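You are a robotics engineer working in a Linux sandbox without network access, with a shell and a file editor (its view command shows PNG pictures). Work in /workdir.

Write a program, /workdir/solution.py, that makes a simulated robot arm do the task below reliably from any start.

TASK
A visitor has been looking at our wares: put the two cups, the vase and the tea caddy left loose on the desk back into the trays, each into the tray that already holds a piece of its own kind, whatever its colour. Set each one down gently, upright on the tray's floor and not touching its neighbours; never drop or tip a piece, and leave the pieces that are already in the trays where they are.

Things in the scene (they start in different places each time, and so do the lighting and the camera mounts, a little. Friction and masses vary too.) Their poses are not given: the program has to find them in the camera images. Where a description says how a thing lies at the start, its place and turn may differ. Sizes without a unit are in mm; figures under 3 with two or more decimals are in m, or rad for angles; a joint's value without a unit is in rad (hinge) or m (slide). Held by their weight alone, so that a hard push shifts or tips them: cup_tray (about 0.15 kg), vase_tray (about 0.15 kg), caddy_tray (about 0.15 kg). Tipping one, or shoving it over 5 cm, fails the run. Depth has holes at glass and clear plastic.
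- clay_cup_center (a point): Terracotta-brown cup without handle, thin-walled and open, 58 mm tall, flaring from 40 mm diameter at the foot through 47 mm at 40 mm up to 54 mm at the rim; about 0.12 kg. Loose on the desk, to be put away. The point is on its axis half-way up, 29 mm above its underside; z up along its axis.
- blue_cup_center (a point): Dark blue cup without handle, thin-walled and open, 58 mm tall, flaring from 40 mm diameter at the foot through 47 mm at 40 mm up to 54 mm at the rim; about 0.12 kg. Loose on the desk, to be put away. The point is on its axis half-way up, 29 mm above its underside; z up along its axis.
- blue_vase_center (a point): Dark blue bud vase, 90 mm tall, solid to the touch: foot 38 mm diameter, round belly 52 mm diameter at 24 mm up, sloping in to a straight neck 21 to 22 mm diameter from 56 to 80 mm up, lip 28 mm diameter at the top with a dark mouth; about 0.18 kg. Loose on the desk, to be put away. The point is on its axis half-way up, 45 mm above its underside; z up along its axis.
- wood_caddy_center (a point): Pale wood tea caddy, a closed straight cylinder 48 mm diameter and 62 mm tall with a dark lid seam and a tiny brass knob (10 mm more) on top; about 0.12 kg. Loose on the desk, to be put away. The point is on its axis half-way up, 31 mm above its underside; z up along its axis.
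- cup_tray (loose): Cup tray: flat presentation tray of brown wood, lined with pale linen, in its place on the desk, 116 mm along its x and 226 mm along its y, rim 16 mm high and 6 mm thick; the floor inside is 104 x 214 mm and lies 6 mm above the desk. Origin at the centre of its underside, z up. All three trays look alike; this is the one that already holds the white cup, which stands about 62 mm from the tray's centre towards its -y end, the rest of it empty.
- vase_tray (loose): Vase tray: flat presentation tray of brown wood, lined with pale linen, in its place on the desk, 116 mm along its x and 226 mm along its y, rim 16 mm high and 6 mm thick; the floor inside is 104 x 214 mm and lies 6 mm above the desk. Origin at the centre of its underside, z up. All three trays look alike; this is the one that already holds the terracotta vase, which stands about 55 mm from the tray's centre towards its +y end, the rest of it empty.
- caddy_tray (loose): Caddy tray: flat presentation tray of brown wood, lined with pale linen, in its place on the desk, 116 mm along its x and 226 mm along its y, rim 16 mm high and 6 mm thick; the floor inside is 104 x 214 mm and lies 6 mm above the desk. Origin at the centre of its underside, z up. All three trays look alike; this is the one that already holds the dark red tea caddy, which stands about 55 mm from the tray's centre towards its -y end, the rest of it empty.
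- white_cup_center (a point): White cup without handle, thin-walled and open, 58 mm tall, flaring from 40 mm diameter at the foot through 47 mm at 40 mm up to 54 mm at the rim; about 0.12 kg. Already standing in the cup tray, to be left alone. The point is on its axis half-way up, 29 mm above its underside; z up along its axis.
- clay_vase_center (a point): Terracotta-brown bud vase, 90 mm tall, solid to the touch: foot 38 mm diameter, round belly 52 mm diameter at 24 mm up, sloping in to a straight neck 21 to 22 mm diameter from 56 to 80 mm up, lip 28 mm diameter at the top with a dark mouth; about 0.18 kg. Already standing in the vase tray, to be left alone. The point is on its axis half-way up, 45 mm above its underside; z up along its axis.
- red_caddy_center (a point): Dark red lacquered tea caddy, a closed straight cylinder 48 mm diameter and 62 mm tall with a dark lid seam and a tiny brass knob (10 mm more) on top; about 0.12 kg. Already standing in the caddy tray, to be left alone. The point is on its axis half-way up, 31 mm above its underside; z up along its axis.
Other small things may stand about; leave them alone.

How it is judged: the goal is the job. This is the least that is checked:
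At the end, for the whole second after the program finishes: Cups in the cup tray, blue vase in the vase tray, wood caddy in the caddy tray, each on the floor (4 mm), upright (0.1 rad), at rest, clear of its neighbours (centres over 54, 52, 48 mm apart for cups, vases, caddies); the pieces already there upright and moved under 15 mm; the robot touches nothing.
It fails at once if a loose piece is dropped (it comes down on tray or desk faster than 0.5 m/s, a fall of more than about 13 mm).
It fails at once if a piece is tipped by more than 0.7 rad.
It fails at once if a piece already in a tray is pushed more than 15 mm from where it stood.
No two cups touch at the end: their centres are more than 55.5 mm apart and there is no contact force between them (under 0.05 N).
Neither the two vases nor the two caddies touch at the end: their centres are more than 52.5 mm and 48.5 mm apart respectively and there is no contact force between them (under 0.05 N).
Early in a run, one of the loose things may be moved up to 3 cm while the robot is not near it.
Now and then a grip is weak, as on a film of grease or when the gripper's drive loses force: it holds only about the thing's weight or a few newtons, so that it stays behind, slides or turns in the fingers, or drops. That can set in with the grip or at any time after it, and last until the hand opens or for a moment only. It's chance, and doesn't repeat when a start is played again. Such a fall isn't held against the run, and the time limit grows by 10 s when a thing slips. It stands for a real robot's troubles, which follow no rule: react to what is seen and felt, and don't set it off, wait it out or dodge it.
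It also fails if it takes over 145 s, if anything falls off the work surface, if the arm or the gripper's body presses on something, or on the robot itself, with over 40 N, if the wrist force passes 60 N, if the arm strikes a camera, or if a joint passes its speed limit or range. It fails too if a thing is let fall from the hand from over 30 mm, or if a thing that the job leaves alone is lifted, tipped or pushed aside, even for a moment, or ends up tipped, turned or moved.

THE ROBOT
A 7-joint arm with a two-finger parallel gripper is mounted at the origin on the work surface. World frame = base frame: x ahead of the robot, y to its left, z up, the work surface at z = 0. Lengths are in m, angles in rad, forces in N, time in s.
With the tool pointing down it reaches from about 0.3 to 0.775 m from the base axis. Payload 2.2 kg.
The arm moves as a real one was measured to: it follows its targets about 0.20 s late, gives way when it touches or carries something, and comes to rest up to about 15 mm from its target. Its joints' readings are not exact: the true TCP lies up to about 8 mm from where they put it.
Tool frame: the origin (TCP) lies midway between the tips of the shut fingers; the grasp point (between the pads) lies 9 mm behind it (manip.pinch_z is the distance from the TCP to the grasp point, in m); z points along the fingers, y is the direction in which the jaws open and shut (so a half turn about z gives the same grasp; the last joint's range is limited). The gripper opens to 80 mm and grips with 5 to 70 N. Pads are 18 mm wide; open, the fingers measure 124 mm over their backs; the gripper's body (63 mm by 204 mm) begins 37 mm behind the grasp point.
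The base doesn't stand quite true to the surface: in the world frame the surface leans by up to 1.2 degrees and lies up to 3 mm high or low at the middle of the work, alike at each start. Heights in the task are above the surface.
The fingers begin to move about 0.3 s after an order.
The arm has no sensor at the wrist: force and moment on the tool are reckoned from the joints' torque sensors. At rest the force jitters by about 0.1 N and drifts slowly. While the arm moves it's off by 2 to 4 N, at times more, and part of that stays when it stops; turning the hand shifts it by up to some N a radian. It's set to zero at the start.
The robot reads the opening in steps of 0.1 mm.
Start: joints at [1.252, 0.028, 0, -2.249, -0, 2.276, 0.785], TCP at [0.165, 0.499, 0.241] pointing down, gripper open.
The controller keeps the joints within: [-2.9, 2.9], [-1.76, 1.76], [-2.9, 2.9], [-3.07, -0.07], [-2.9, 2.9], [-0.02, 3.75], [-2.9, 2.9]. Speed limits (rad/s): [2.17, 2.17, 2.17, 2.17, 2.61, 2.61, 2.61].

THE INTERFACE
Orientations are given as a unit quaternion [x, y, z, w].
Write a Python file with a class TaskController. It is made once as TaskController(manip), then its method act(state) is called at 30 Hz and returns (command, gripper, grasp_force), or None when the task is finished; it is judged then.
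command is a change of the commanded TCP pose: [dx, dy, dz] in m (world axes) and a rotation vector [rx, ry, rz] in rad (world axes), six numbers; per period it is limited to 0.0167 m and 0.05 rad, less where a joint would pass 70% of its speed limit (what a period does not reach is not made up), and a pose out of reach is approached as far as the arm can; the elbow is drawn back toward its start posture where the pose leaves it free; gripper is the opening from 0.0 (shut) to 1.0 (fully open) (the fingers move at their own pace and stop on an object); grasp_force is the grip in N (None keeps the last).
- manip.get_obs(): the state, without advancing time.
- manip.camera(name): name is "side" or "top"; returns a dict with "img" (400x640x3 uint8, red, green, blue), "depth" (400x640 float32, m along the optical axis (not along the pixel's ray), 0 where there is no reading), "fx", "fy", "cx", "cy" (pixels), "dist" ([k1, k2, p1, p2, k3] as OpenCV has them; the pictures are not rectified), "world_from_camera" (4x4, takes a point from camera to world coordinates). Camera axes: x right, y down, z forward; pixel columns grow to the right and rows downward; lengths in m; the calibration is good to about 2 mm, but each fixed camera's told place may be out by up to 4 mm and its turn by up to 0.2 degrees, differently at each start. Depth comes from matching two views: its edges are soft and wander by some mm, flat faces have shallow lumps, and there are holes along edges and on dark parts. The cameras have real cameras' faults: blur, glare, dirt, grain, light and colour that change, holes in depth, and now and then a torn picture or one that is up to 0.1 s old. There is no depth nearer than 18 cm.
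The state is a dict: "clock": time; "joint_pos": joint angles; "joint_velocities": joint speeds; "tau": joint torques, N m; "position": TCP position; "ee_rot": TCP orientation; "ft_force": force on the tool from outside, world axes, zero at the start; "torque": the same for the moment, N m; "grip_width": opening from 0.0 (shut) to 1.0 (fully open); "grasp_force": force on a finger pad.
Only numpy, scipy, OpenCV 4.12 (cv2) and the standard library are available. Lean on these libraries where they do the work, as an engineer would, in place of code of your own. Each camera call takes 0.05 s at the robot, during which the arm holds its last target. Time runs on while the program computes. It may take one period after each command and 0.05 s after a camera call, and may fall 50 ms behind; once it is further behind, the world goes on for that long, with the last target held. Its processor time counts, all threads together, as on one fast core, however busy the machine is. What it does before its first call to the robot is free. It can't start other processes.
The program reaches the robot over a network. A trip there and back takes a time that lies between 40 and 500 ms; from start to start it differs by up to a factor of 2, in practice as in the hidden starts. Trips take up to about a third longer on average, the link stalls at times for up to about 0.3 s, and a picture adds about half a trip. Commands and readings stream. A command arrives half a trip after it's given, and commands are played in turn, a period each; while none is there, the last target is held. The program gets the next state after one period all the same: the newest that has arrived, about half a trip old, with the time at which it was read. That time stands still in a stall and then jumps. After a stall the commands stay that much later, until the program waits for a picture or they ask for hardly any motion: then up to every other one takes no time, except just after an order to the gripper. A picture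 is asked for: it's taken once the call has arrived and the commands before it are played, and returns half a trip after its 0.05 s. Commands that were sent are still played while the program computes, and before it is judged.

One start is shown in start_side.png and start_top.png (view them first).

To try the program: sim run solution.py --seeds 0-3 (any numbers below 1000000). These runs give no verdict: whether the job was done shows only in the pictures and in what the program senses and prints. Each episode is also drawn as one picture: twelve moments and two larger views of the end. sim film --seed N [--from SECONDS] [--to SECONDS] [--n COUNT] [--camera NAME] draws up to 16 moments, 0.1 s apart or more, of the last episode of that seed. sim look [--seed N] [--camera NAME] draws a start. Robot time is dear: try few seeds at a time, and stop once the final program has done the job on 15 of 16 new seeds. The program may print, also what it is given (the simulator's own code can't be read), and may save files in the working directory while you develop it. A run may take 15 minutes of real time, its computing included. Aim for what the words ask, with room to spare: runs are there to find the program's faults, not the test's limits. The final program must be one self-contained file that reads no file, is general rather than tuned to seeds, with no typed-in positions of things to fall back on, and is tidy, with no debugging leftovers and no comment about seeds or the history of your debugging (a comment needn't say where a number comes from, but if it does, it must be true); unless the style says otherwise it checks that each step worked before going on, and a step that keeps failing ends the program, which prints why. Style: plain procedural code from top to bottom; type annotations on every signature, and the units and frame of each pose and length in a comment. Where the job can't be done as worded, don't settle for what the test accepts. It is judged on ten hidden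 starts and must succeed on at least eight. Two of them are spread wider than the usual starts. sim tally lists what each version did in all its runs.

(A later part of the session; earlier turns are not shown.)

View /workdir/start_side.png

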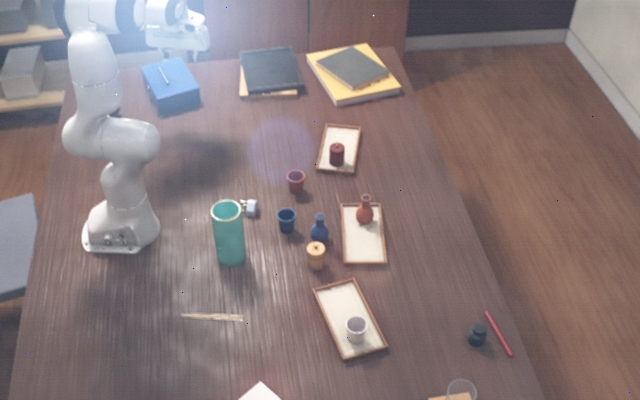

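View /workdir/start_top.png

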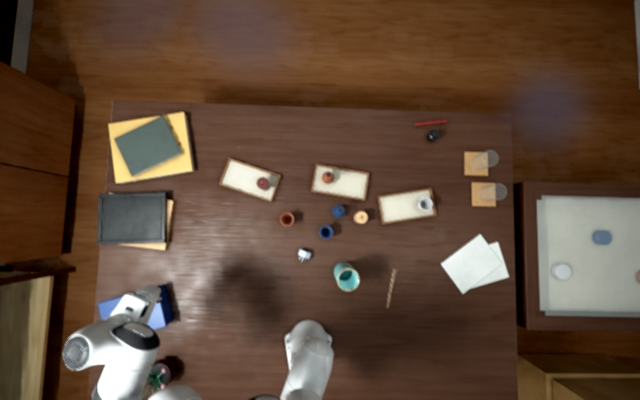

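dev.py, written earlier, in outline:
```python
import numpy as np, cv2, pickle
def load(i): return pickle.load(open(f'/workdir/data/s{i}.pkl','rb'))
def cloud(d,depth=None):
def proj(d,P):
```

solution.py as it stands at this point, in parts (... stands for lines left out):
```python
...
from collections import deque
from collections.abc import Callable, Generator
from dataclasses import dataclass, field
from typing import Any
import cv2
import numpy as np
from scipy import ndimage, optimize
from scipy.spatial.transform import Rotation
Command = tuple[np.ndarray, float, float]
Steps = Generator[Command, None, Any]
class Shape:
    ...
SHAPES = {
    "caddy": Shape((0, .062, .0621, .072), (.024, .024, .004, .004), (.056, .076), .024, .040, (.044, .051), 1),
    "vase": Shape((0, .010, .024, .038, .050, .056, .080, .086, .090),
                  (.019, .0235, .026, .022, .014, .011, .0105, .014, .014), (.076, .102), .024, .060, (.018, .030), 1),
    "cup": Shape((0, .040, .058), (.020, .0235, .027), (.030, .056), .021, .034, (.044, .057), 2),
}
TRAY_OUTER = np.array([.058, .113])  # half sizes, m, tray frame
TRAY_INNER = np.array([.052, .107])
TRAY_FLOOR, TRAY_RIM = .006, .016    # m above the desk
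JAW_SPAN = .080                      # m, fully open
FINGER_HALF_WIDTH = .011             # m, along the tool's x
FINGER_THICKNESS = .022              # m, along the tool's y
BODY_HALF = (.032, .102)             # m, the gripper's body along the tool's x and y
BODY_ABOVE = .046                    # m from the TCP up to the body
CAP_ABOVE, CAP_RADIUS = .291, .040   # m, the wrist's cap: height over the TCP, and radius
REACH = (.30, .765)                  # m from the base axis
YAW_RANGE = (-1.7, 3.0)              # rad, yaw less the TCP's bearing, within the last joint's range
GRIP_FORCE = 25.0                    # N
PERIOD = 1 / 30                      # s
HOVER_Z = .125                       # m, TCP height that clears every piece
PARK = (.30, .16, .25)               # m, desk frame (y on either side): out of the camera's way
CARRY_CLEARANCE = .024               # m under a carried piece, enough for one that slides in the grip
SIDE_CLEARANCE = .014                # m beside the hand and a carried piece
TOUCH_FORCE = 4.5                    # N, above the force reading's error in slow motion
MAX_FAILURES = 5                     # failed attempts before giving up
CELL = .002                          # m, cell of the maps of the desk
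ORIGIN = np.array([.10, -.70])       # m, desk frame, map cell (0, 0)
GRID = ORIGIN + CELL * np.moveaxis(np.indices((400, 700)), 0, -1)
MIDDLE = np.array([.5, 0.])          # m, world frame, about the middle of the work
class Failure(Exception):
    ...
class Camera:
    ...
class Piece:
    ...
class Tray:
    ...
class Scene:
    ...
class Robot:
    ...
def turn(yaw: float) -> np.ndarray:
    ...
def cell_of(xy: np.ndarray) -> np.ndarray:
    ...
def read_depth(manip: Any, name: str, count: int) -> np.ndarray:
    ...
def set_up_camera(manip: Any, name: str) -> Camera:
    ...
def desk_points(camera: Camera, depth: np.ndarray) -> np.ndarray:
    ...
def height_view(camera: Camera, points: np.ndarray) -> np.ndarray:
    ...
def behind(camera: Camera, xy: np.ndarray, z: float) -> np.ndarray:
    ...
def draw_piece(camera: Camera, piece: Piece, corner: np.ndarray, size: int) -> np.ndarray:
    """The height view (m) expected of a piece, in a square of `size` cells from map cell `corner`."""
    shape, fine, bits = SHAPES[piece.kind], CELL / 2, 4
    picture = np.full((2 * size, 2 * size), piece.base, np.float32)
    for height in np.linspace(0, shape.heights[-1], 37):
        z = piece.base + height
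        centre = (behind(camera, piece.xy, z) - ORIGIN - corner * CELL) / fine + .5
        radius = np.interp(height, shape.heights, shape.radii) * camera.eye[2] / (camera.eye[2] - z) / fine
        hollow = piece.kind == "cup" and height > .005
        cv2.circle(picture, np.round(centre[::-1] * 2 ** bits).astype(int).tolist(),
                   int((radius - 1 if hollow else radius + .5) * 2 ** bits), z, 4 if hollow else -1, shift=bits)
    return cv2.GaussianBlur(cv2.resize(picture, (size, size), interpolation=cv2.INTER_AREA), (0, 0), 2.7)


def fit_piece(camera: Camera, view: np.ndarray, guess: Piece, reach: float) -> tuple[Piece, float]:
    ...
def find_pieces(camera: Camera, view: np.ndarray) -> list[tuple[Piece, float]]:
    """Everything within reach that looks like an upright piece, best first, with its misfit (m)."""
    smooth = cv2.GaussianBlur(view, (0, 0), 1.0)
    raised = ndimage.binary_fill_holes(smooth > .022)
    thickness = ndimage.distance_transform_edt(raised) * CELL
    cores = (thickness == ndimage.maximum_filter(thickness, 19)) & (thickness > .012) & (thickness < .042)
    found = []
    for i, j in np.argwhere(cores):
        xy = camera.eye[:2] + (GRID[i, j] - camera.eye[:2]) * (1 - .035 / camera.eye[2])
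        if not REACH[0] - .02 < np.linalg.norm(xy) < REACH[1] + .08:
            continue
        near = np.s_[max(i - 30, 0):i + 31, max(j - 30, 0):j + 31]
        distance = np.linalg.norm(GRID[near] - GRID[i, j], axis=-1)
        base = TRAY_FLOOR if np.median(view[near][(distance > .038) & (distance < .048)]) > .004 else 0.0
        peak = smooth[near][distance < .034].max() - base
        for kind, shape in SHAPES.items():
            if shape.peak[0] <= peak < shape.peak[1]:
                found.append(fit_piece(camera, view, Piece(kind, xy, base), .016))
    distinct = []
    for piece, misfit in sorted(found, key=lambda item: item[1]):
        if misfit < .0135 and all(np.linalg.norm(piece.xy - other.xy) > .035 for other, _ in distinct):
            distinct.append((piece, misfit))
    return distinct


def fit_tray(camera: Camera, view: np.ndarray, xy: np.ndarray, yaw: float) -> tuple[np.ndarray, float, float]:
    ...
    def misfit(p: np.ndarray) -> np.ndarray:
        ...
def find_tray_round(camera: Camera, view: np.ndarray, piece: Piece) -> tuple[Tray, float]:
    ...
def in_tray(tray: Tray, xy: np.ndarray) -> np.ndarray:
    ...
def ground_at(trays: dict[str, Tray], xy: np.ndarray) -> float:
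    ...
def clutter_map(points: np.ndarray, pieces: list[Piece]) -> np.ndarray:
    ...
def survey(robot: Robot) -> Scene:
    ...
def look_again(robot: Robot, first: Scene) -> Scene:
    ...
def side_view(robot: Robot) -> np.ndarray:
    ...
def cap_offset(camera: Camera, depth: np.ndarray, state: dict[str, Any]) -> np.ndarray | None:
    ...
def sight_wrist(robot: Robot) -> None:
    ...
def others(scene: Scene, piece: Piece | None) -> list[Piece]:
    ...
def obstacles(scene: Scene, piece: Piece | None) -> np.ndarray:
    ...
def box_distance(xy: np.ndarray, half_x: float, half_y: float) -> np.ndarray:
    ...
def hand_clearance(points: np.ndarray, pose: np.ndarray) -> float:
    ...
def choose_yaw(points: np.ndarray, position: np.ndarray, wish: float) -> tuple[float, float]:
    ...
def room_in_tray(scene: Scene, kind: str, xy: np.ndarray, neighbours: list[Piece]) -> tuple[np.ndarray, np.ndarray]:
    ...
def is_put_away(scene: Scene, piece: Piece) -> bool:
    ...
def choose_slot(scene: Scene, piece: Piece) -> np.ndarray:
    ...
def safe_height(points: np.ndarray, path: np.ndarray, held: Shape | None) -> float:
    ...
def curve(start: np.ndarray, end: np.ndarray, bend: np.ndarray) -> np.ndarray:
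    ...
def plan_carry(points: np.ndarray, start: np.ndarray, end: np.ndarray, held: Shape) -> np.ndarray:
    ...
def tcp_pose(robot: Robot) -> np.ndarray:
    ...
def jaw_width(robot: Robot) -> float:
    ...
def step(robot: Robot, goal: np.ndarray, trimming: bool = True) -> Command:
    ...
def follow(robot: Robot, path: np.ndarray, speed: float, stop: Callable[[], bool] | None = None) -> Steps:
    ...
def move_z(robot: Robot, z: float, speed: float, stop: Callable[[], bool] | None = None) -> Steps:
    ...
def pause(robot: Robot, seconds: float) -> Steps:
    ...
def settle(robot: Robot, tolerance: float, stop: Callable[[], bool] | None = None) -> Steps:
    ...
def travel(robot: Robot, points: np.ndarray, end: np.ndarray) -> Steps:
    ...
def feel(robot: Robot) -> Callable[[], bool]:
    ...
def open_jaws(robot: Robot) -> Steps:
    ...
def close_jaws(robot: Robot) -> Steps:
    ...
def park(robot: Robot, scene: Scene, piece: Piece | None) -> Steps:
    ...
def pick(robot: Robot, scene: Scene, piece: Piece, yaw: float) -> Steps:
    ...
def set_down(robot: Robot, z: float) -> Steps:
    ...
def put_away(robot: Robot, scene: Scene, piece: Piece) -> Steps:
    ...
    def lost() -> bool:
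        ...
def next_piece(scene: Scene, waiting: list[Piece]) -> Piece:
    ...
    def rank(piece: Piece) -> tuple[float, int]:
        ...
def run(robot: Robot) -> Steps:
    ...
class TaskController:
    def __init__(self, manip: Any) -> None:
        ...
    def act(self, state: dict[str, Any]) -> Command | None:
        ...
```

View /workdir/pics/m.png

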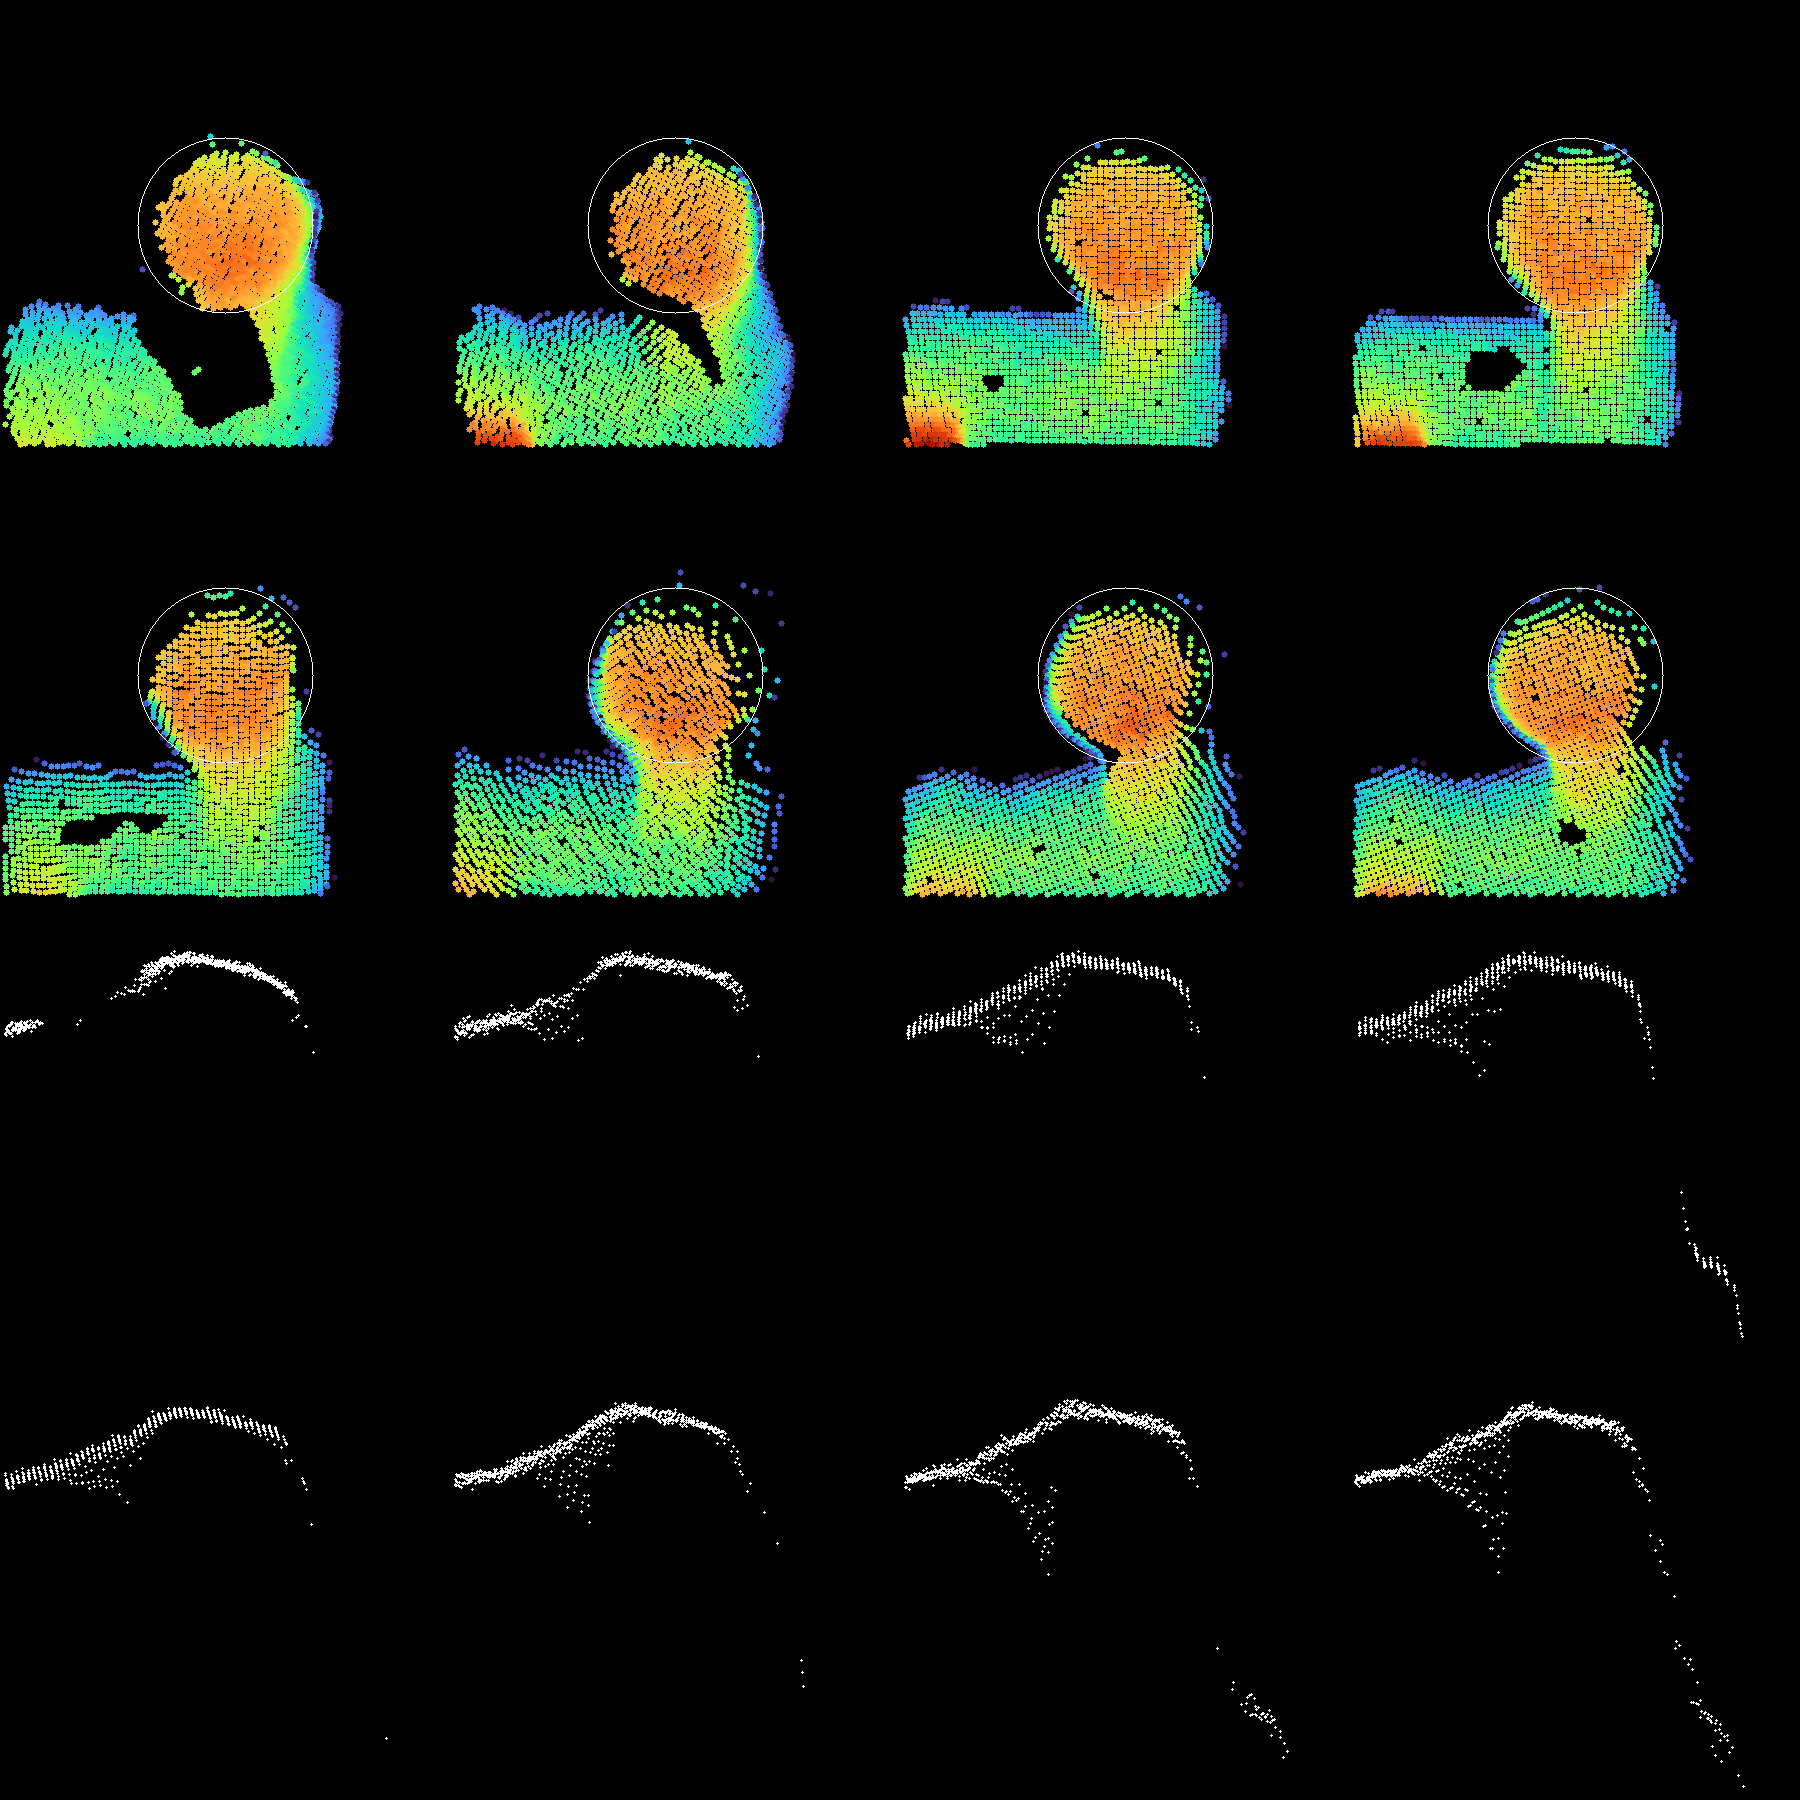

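```bash
cd /workdir; python3 - <<'E'
s=open('solution.py').read()
a=s.index("    raised = ndimage.binary_fill_holes"); b=s.index("    found = []\n")
s=s[:a]+'''    disc = cv2.getStructuringElement(cv2.MORPH_ELLIPSE, (31, 31)).astype(np.float32)
    cover = cv2.filter2D(np.clip(view, 0, .04) * (view < .12), -1, disc / disc.sum())
    cores = (cover == cv2.dilate(cover, np.ones((17, 17)))) & (cover > .014)
'''+s[b:]
open('solution.py','w').write(s)
E
cat > t6.py <<'E'
from dev import *
src=open('solution.py').read()
class M:
    def __init__(s,D): s.D=D; s.k={'top':0,'side':0}
    def camera(s,n): s.k[n]+=1; return [d for d in s.D if d['name']==n][s.k[n]%4]
import solution as S
V=[]
for s in range(12):
    m=M(load(s)); c=S.set_up_camera(m,'top'); V.append((c,S.height_view(c,S.desk_points(c,S.read_depth(m,'top',4)))))
import sys,types
for th in (2,4,6):
 for dr in (0,1,2):
  for bl in (2.7,3.1):
    g=types.ModuleType('g'); sys.modules['g']=g; exec(src.replace("4 if hollow",f"{th} if hollow").replace("radius - 1 if",f"radius - {dr} if").replace("2.7)",f"{bl})"),g.__dict__)
    e={k:[] for k in S.SHAPES}
    for c,v in V:
        for p,m in g.find_pieces(c,v): e[p.kind].append(m)
    print(th,dr,bl,[(len(x),round(np.mean(x)*1e3,1),round(np.max(x)*1e3,1)) for x in e.values() if x])
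E
python3 t6.py | sed 's/np.float64//g'
```

```text
2 0 2.7 [(24, (6.0), (8.7)), (24, (5.6), (8.9)), (60, (8.6), (13.3))]
2 0 3.1 [(24, (6.0), (8.3)), (24, (5.7), (8.5)), (80, (9.6), (13.5))]
2 1 2.7 [(24, (6.0), (8.7)), (24, (5.6), (8.9)), (63, (8.3), (13.4))]
2 1 3.1 [(24, (6.0), (8.3)), (24, (5.7), (8.5)), (81, (9.2), (13.4))]
2 2 2.7 [(24, (6.0), (8.7)), (24, (5.6), (8.9)), (68, (8.3), (13.5))]
2 2 3.1 [(24, (6.0), (8.3)), (24, (5.7), (8.5)), (82, (9.1), (13.5))]
4 0 2.7 [(24, (6.0), (8.7)), (24, (5.6), (8.9)), (54, (9.3), (13.5))]
4 0 3.1 [(24, (6.0), (8.3)), (24, (5.7), (8.5)), (69, (9.7), (13.5))]
4 1 2.7 [(24, (6.0), (8.7)), (24, (5.6), (8.9)), (57, (8.7), (13.4))]
4 1 3.1 [(24, (6.0), (8.3)), (24, (5.7), (8.5)), (72, (9.3), (13.5))]
4 2 2.7 [(24, (6.0), (8.7)), (24, (5.6), (8.9)), (56, (8.0), (13.5))]
4 2 3.1 [(24, (6.0), (8.3)), (24, (5.7), (8.5)), (71, (8.8), (13.5))]
6 0 2.7 [(24, (6.0), (8.7)), (24, (5.6), (8.9)), (43, (10.6), (13.5))]
6 0 3.1 [(24, (6.0), (8.3)), (24, (5.7), (8.5)), (59, (10.7), (13.5))]
6 1 2.7 [(24, (6.0), (8.7)), (24, (5.6), (8.9)), (43, (9.6), (13.5))]
6 1 3.1 [(24, (6.0), (8.3)), (24, (5.7), (8.5)), (58, (9.9), (13.3))]
6 2 2.7 [(24, (6.0), (8.7)), (24, (5.6), (8.9)), (43, (8.7), (13.4))]
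6 2 3.1 [(24, (6.0), (8.3)), (24, (5.7), (8.5)), (58, (9.4), (13.5))]
```

```bash
cd /workdir; python3 - <<'E'
s=open('solution.py').read()
s=s.replace('''        base = TRAY_FLOOR if np.median(view[near][(distance > .038) & (distance < .048)]) > .004 else 0.0
''','''        around = view[near][(distance > .040) & (distance < .050)]
        if np.percentile(around, 70) > .019:
            continue
        base = TRAY_FLOOR if np.median(around) > .004 else 0.0
''')
open('solution.py','w').write(s)
E
python3 t6.py | sed 's/np.float64//g'
```

```text
2 0 2.7 [(24, (6.0), (8.7)), (24, (5.6), (8.9)), (37, (6.1), (12.6))]
2 0 3.1 [(24, (6.0), (8.3)), (24, (5.7), (8.5)), (44, (7.1), (13.3))]
2 1 2.7 [(24, (6.0), (8.7)), (24, (5.6), (8.9)), (39, (5.5), (13.4))]
2 1 3.1 [(24, (6.0), (8.3)), (24, (5.7), (8.5)), (44, (6.5), (13.0))]
2 2 2.7 [(24, (6.0), (8.7)), (24, (5.6), (8.9)), (44, (6.0), (13.5))]
2 2 3.1 [(24, (6.0), (8.3)), (24, (5.7), (8.5)), (45, (6.3), (13.1))]
4 0 2.7 [(24, (6.0), (8.7)), (24, (5.6), (8.9)), (36, (7.5), (9.8))]
4 0 3.1 [(24, (6.0), (8.3)), (24, (5.7), (8.5)), (36, (6.9), (9.2))]
4 1 2.7 [(24, (6.0), (8.7)), (24, (5.6), (8.9)), (36, (6.2), (8.6))]
4 1 3.1 [(24, (6.0), (8.3)), (24, (5.7), (8.5)), (37, (6.1), (13.5))]
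4 2 2.7 [(24, (6.0), (8.7)), (24, (5.6), (8.9)), (36, (5.3), (7.4))]
4 2 3.1 [(24, (6.0), (8.3)), (24, (5.7), (8.5)), (37, (5.3), (13.2))]
6 0 2.7 [(24, (6.0), (8.7)), (24, (5.6), (8.9)), (36, (10.1), (12.5))]
6 0 3.1 [(24, (6.0), (8.3)), (24, (5.7), (8.5)), (36, (9.3), (11.6))]
6 1 2.7 [(24, (6.0), (8.7)), (24, (5.6), (8.9)), (36, (8.8), (11.1))]
6 1 3.1 [(24, (6.0), (8.3)), (24, (5.7), (8.5)), (36, (8.2), (10.4))]
6 2 2.7 [(24, (6.0), (8.7)), (24, (5.6), (8.9)), (36, (7.9), (10.0))]
6 2 3.1 [(24, (6.0), (8.3)), (24, (5.7), (8.5)), (36, (7.3), (9.4))]
```

```bash
cd /workdir; sed -i 's/radius - 1 if/radius - 2 if/; s/misfit < .0135/misfit < .0125/; s/\] < .035\]$/] < .028]/' solution.py; OMP_NUM_THREADS=1 python3 t5.py | sed 's/np.float64//g'
```

View /workdir/pics/m.png

```text
0 [1.58 1.   0.56] [('cu', 6, 4.2, np.float32(6.6)), ('ca', 0, 4.8, np.float32(1.3)), ('ca', 6, 4.9, np.float32(5.4)), ('cu', 0, 5.3, np.float32(1.4)), ('cu', 0, 5.7, np.float32(0.8)), ('va', 0, 6.2, np.float32(0.8)), ('va', 6, 6.6, np.float32(4.7))] 4
     [array([-0.01 , -0.052]), array([ 0.002, -0.05 ]), array([-0.012, -0.058])]
       caddy [0.294 0.283 0.031 0.036 0.04  0.028 0.056]
       vase [-0.03  -0.206  0.062  0.028  0.04   0.028  0.05 ]
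       cup [0.259 0.505 0.029 0.03  0.082 0.015 0.018]
       cup [ 0.003 -1.065  0.073  0.029  0.04   0.014  0.018]
    plan 0.5688815740000006
1 [1.28 0.86 0.49] [('va', 0, 3.6, np.float32(0.8)), ('ca', 0, 4.3, np.float32(1.1)), ('ca', 6, 4.7, np.float32(5.0)), ('cu', 0, 4.9, np.float32(1.2)), ('cu', 6, 5.4, np.float32(4.1)), ('cu', 0, 5.9, np.float32(1.5)), ('va', 6, 7.0, np.float32(5.2))] 4
     [array([-0.003, -0.052]), array([ 0.001, -0.05 ]), array([ 0.007, -0.065])]
       caddy [0.002 0.627 0.068 0.031 0.04  0.028 0.056]
       vase [-0.037  0.311  0.048  0.028  0.046  0.028  0.05 ]
       cup [ 0.013 -0.562  0.093  0.029  0.052  0.015  0.019]
       cup [0.005 1.023 0.111 0.029 0.088 0.015 0.018]
    plan 0.3726423919999995
2 [0.83 0.55 0.28] [('ca', 0, 3.6, np.float32(0.7)), ('va', 0, 3.8, np.float32(1.7)), ('cu', 6, 4.3, np.float32(5.7)), ('cu', 0, 4.8, np.float32(1.8)), ('cu', 0, 5.8, np.float32(3.4)), ('ca', 6, 5.9, np.float32(4.7)), ('va', 6, 6.9, np.float32(6.0))] 4
     [array([ 0.   , -0.043]), array([-0.004, -0.051]), array([ 0.001, -0.061])]
       caddy [-0.391 -0.987  0.032  0.03   0.082  0.028  0.047]
       vase [0.295 0.273 0.032 0.04  0.04  0.028 0.051]
       cup [-0.021 -1.265  0.067  0.029  0.082  0.015  0.017]
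       cup [0.025 0.411 0.042 0.028 0.04  0.014 0.018]
    plan 0.28170946700000066
3 [0.81 0.61 0.41] [('va', 0, 4.7, np.float32(1.9)), ('cu', 0, 5.2, np.float32(0.9)), ('cu', 0, 5.4, np.float32(2.4)), ('ca', 0, 5.7, np.float32(1.3)), ('cu', 6, 6.3, np.float32(6.0)), ('va', 6, 6.9, np.float32(5.3)), ('ca', 6, 7.8, np.float32(5.5))] 4
     [array([ 0.01 , -0.057]), array([-0.003, -0.063]), array([ 0.002, -0.06 ])]
       caddy [ 0.015 -0.407  0.077  0.03   0.04   0.028  0.061]
       vase [-0.03  -0.03   0.041  0.038  0.04   0.028  0.063]
       cup [ 0.033 -0.92   0.099  0.029  0.088  0.015  0.016]
       cup [0.017 0.812 0.056 0.029 0.04  0.014 0.018]
    plan 0.3631806500000003
4 [1.08 0.87 0.48] [('va', 6, 4.9, np.float32(4.2)), ('cu', 0, 5.0, np.float32(2.2)), ('cu', 6, 5.1, np.float32(5.8)), ('cu', 0, 5.1, np.float32(1.0)), ('ca', 6, 6.2, np.float32(4.5)), ('va', 0, 7.2, np.float32(1.4)), ('ca', 0, 8.7, np.float32(1.0))] 4
     [array([ 0.008, -0.048]), array([-0.007, -0.048]), array([ 0.007, -0.057])]
       caddy [-0.512 -0.604  0.029  0.029  0.082  0.028  0.053]
       vase [-0.028  0.168  0.099  0.03   0.04   0.028  0.048]
       cup [ 0.025 -1.253  0.029  0.029  0.088  0.015  0.015]
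       cup [-0.023  0.487  0.102  0.03   0.088  0.014  0.018]
    plan 0.5038144960000004
5 [1.12 0.88 0.49] [('va', 6, 4.9, np.float32(5.8)), ('cu', 0, 5.2, np.float32(1.2)), ('va', 0, 5.2, np.float32(0.8)), ('cu', 0, 5.3, np.float32(2.8)), ('cu', 6, 5.7, np.float32(5.8)), ('ca', 6, 5.8, np.float32(6.0)), ('ca', 0, 7.3, np.float32(0.6))] 4
     [array([-0.004, -0.049]), array([-0.   , -0.056]), array([ 0.007, -0.057])]
       caddy [0.016 0.47  0.102 0.032 0.092 0.028 0.053]
       vase [-0.288 -0.307  0.03   0.032  0.082  0.028  0.056]
       cup [-0.021 -1.12   0.089  0.029  0.04   0.015  0.015]
       cup [-0.006  0.604  0.106  0.029  0.04   0.014  0.018]
    plan 0.5789096739999984
6 [1.23 0.88 0.53] [('cu', 0, 4.3, np.float32(1.6)), ('va', 6, 4.8, np.float32(5.5)), ('cu', 0, 4.8, np.float32(1.6)), ('cu', 6, 5.6, np.float32(5.4)), ('ca', 6, 5.6, np.float32(6.4)), ('ca', 0, 7.5, np.float32(1.1)), ('va', 0, 7.9, np.float32(3.2))] 4
     [array([-0.008, -0.055]), array([-0.003, -0.054]), array([ 0.007, -0.057])]
       caddy [ 0.031 -0.361  0.082  0.028  0.04   0.028  0.059]
       vase [0.03  0.016 1.    0.029 0.04  0.028 0.054]
       cup [-0.126  1.079  0.03   0.029  0.04   0.015  0.015]
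       cup [-0.038 -0.945  0.041  0.028  0.04   0.014  0.014]
    plan 0.6879502689999981
7 [1.02 0.86 0.47] [('va', 0, 3.8, np.float32(1.4)), ('cu', 0, 4.8, np.float32(1.6)), ('ca', 0, 5.4, np.float32(1.4)), ('va', 6, 5.6, np.float32(5.4)), ('cu', 0, 5.6, np.float32(2.6)), ('ca', 6, 6.5, np.float32(5.2)), ('cu', 6, 7.4, np.float32(5.8))] 4
     [array([-0.004, -0.057]), array([-0.006, -0.056]), array([ 0.002, -0.062])]
       caddy [0.028 0.246 1.    0.028 0.04  0.028 0.061]
       vase [1.013 1.019 0.028 0.057 0.04  0.028 0.056]
       cup [0.033 0.831 0.067 0.029 0.04  0.015 0.017]
       cup [-0.019 -0.939  0.075  0.029  0.04   0.014  0.018]
    plan 0.4590702009999994
8 [1.25 0.91 0.53] [('cu', 6, 3.4, np.float32(6.6)), ('va', 6, 4.5, np.float32(6.5)), ('cu', 0, 5.5, np.float32(1.0)), ('va', 0, 5.8, np.float32(0.9)), ('cu', 0, 6.4, np.float32(0.9)), ('ca', 0, 6.7, np.float32(0.9)), ('ca', 6, 8.1, np.float32(5.5))] 4
     [array([-0.005, -0.056]), array([-0.005, -0.057]), array([-0.006, -0.06 ])]
       caddy [-0.458 -0.698  0.03   0.028  0.05   0.028  0.061]
       vase [0.036 0.055 0.067 0.032 0.04  0.028 0.057]
       cup [-0.008  1.037  0.073  0.028  0.052  0.015  0.018]
       cup [-0.02  -0.554  0.089  0.029  0.04   0.014  0.018]
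    plan 0.5439426500000053
9 [1.24 0.88 0.49] [('cu', 0, 4.3, np.float32(1.2)), ('ca', 6, 4.6, np.float32(5.7)), ('cu', 6, 4.7, np.float32(5.9)), ('ca', 0, 5.1, np.float32(1.1)), ('va', 6, 5.7, np.float32(5.2)), ('cu', 0, 6.1, np.float32(2.2)), ('va', 0, 8.9, np.float32(1.1))] 4
     [array([ 0.007, -0.048]), array([ 0.006, -0.061]), array([ 0.012, -0.06 ])]
       caddy [0.909 0.876 0.029 0.056 0.04  0.028 0.053]
       vase [ 0.031 -0.005  0.101  0.038  0.04   0.028  0.061]
       cup [-0.026 -0.611  0.082  0.03   0.04   0.015  0.02 ]
       cup [-0.095  0.938  0.03   0.029  0.04   0.014  0.018]
    plan 0.5400930830000021
10 [1.4  0.9  0.49] [('va', 6, 4.3, np.float32(4.9)), ('ca', 6, 5.1, np.float32(6.3)), ('ca', 0, 5.3, np.float32(1.6)), ('va', 0, 5.5, np.float32(0.6)), ('cu', 0, 5.5, np.float32(2.6)), ('cu', 6, 5.9, np.float32(5.4)), ('cu', 0, 6.2, np.float32(2.0))] 4
     [array([ 0.006, -0.059]), array([-0.004, -0.048]), array([ 0.005, -0.061])]
       caddy [-0.312 -0.531  0.028  0.03   0.04   0.028  0.063]
       vase [ 0.014 -0.237  0.055  0.028  0.04   0.028  0.048]
       cup [ 0.024 -1.132  0.054  0.029  0.04   0.015  0.018]
       cup [0.03  0.499 0.052 0.029 0.04  0.014 0.018]
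    plan 0.49188145900000535
11 [1.35 0.85 0.51] [('va', 0, 4.4, np.float32(1.4)), ('ca', 0, 4.7, np.float32(1.0)), ('cu', 0, 4.8, np.float32(2.2)), ('cu', 6, 4.9, np.float32(5.0)), ('cu', 0, 5.3, np.float32(2.9)), ('va', 6, 6.2, np.float32(5.7)), ('ca', 6, 8.5, np.float32(5.6))] 4
     [array([-0.006, -0.056]), array([-0.001, -0.062]), array([-0.005, -0.064])]
       caddy [-0.033  0.455  0.063  0.029  0.082  0.028  0.06 ]
       vase [-0.02  -0.     0.043  0.038  0.04   0.028  0.062]
       cup [-0.02   0.582  0.073  0.028  0.04   0.015  0.017]
       cup [-0.027 -1.064  0.059  0.029  0.04   0.015  0.018]
    plan 0.4763041430000001
```

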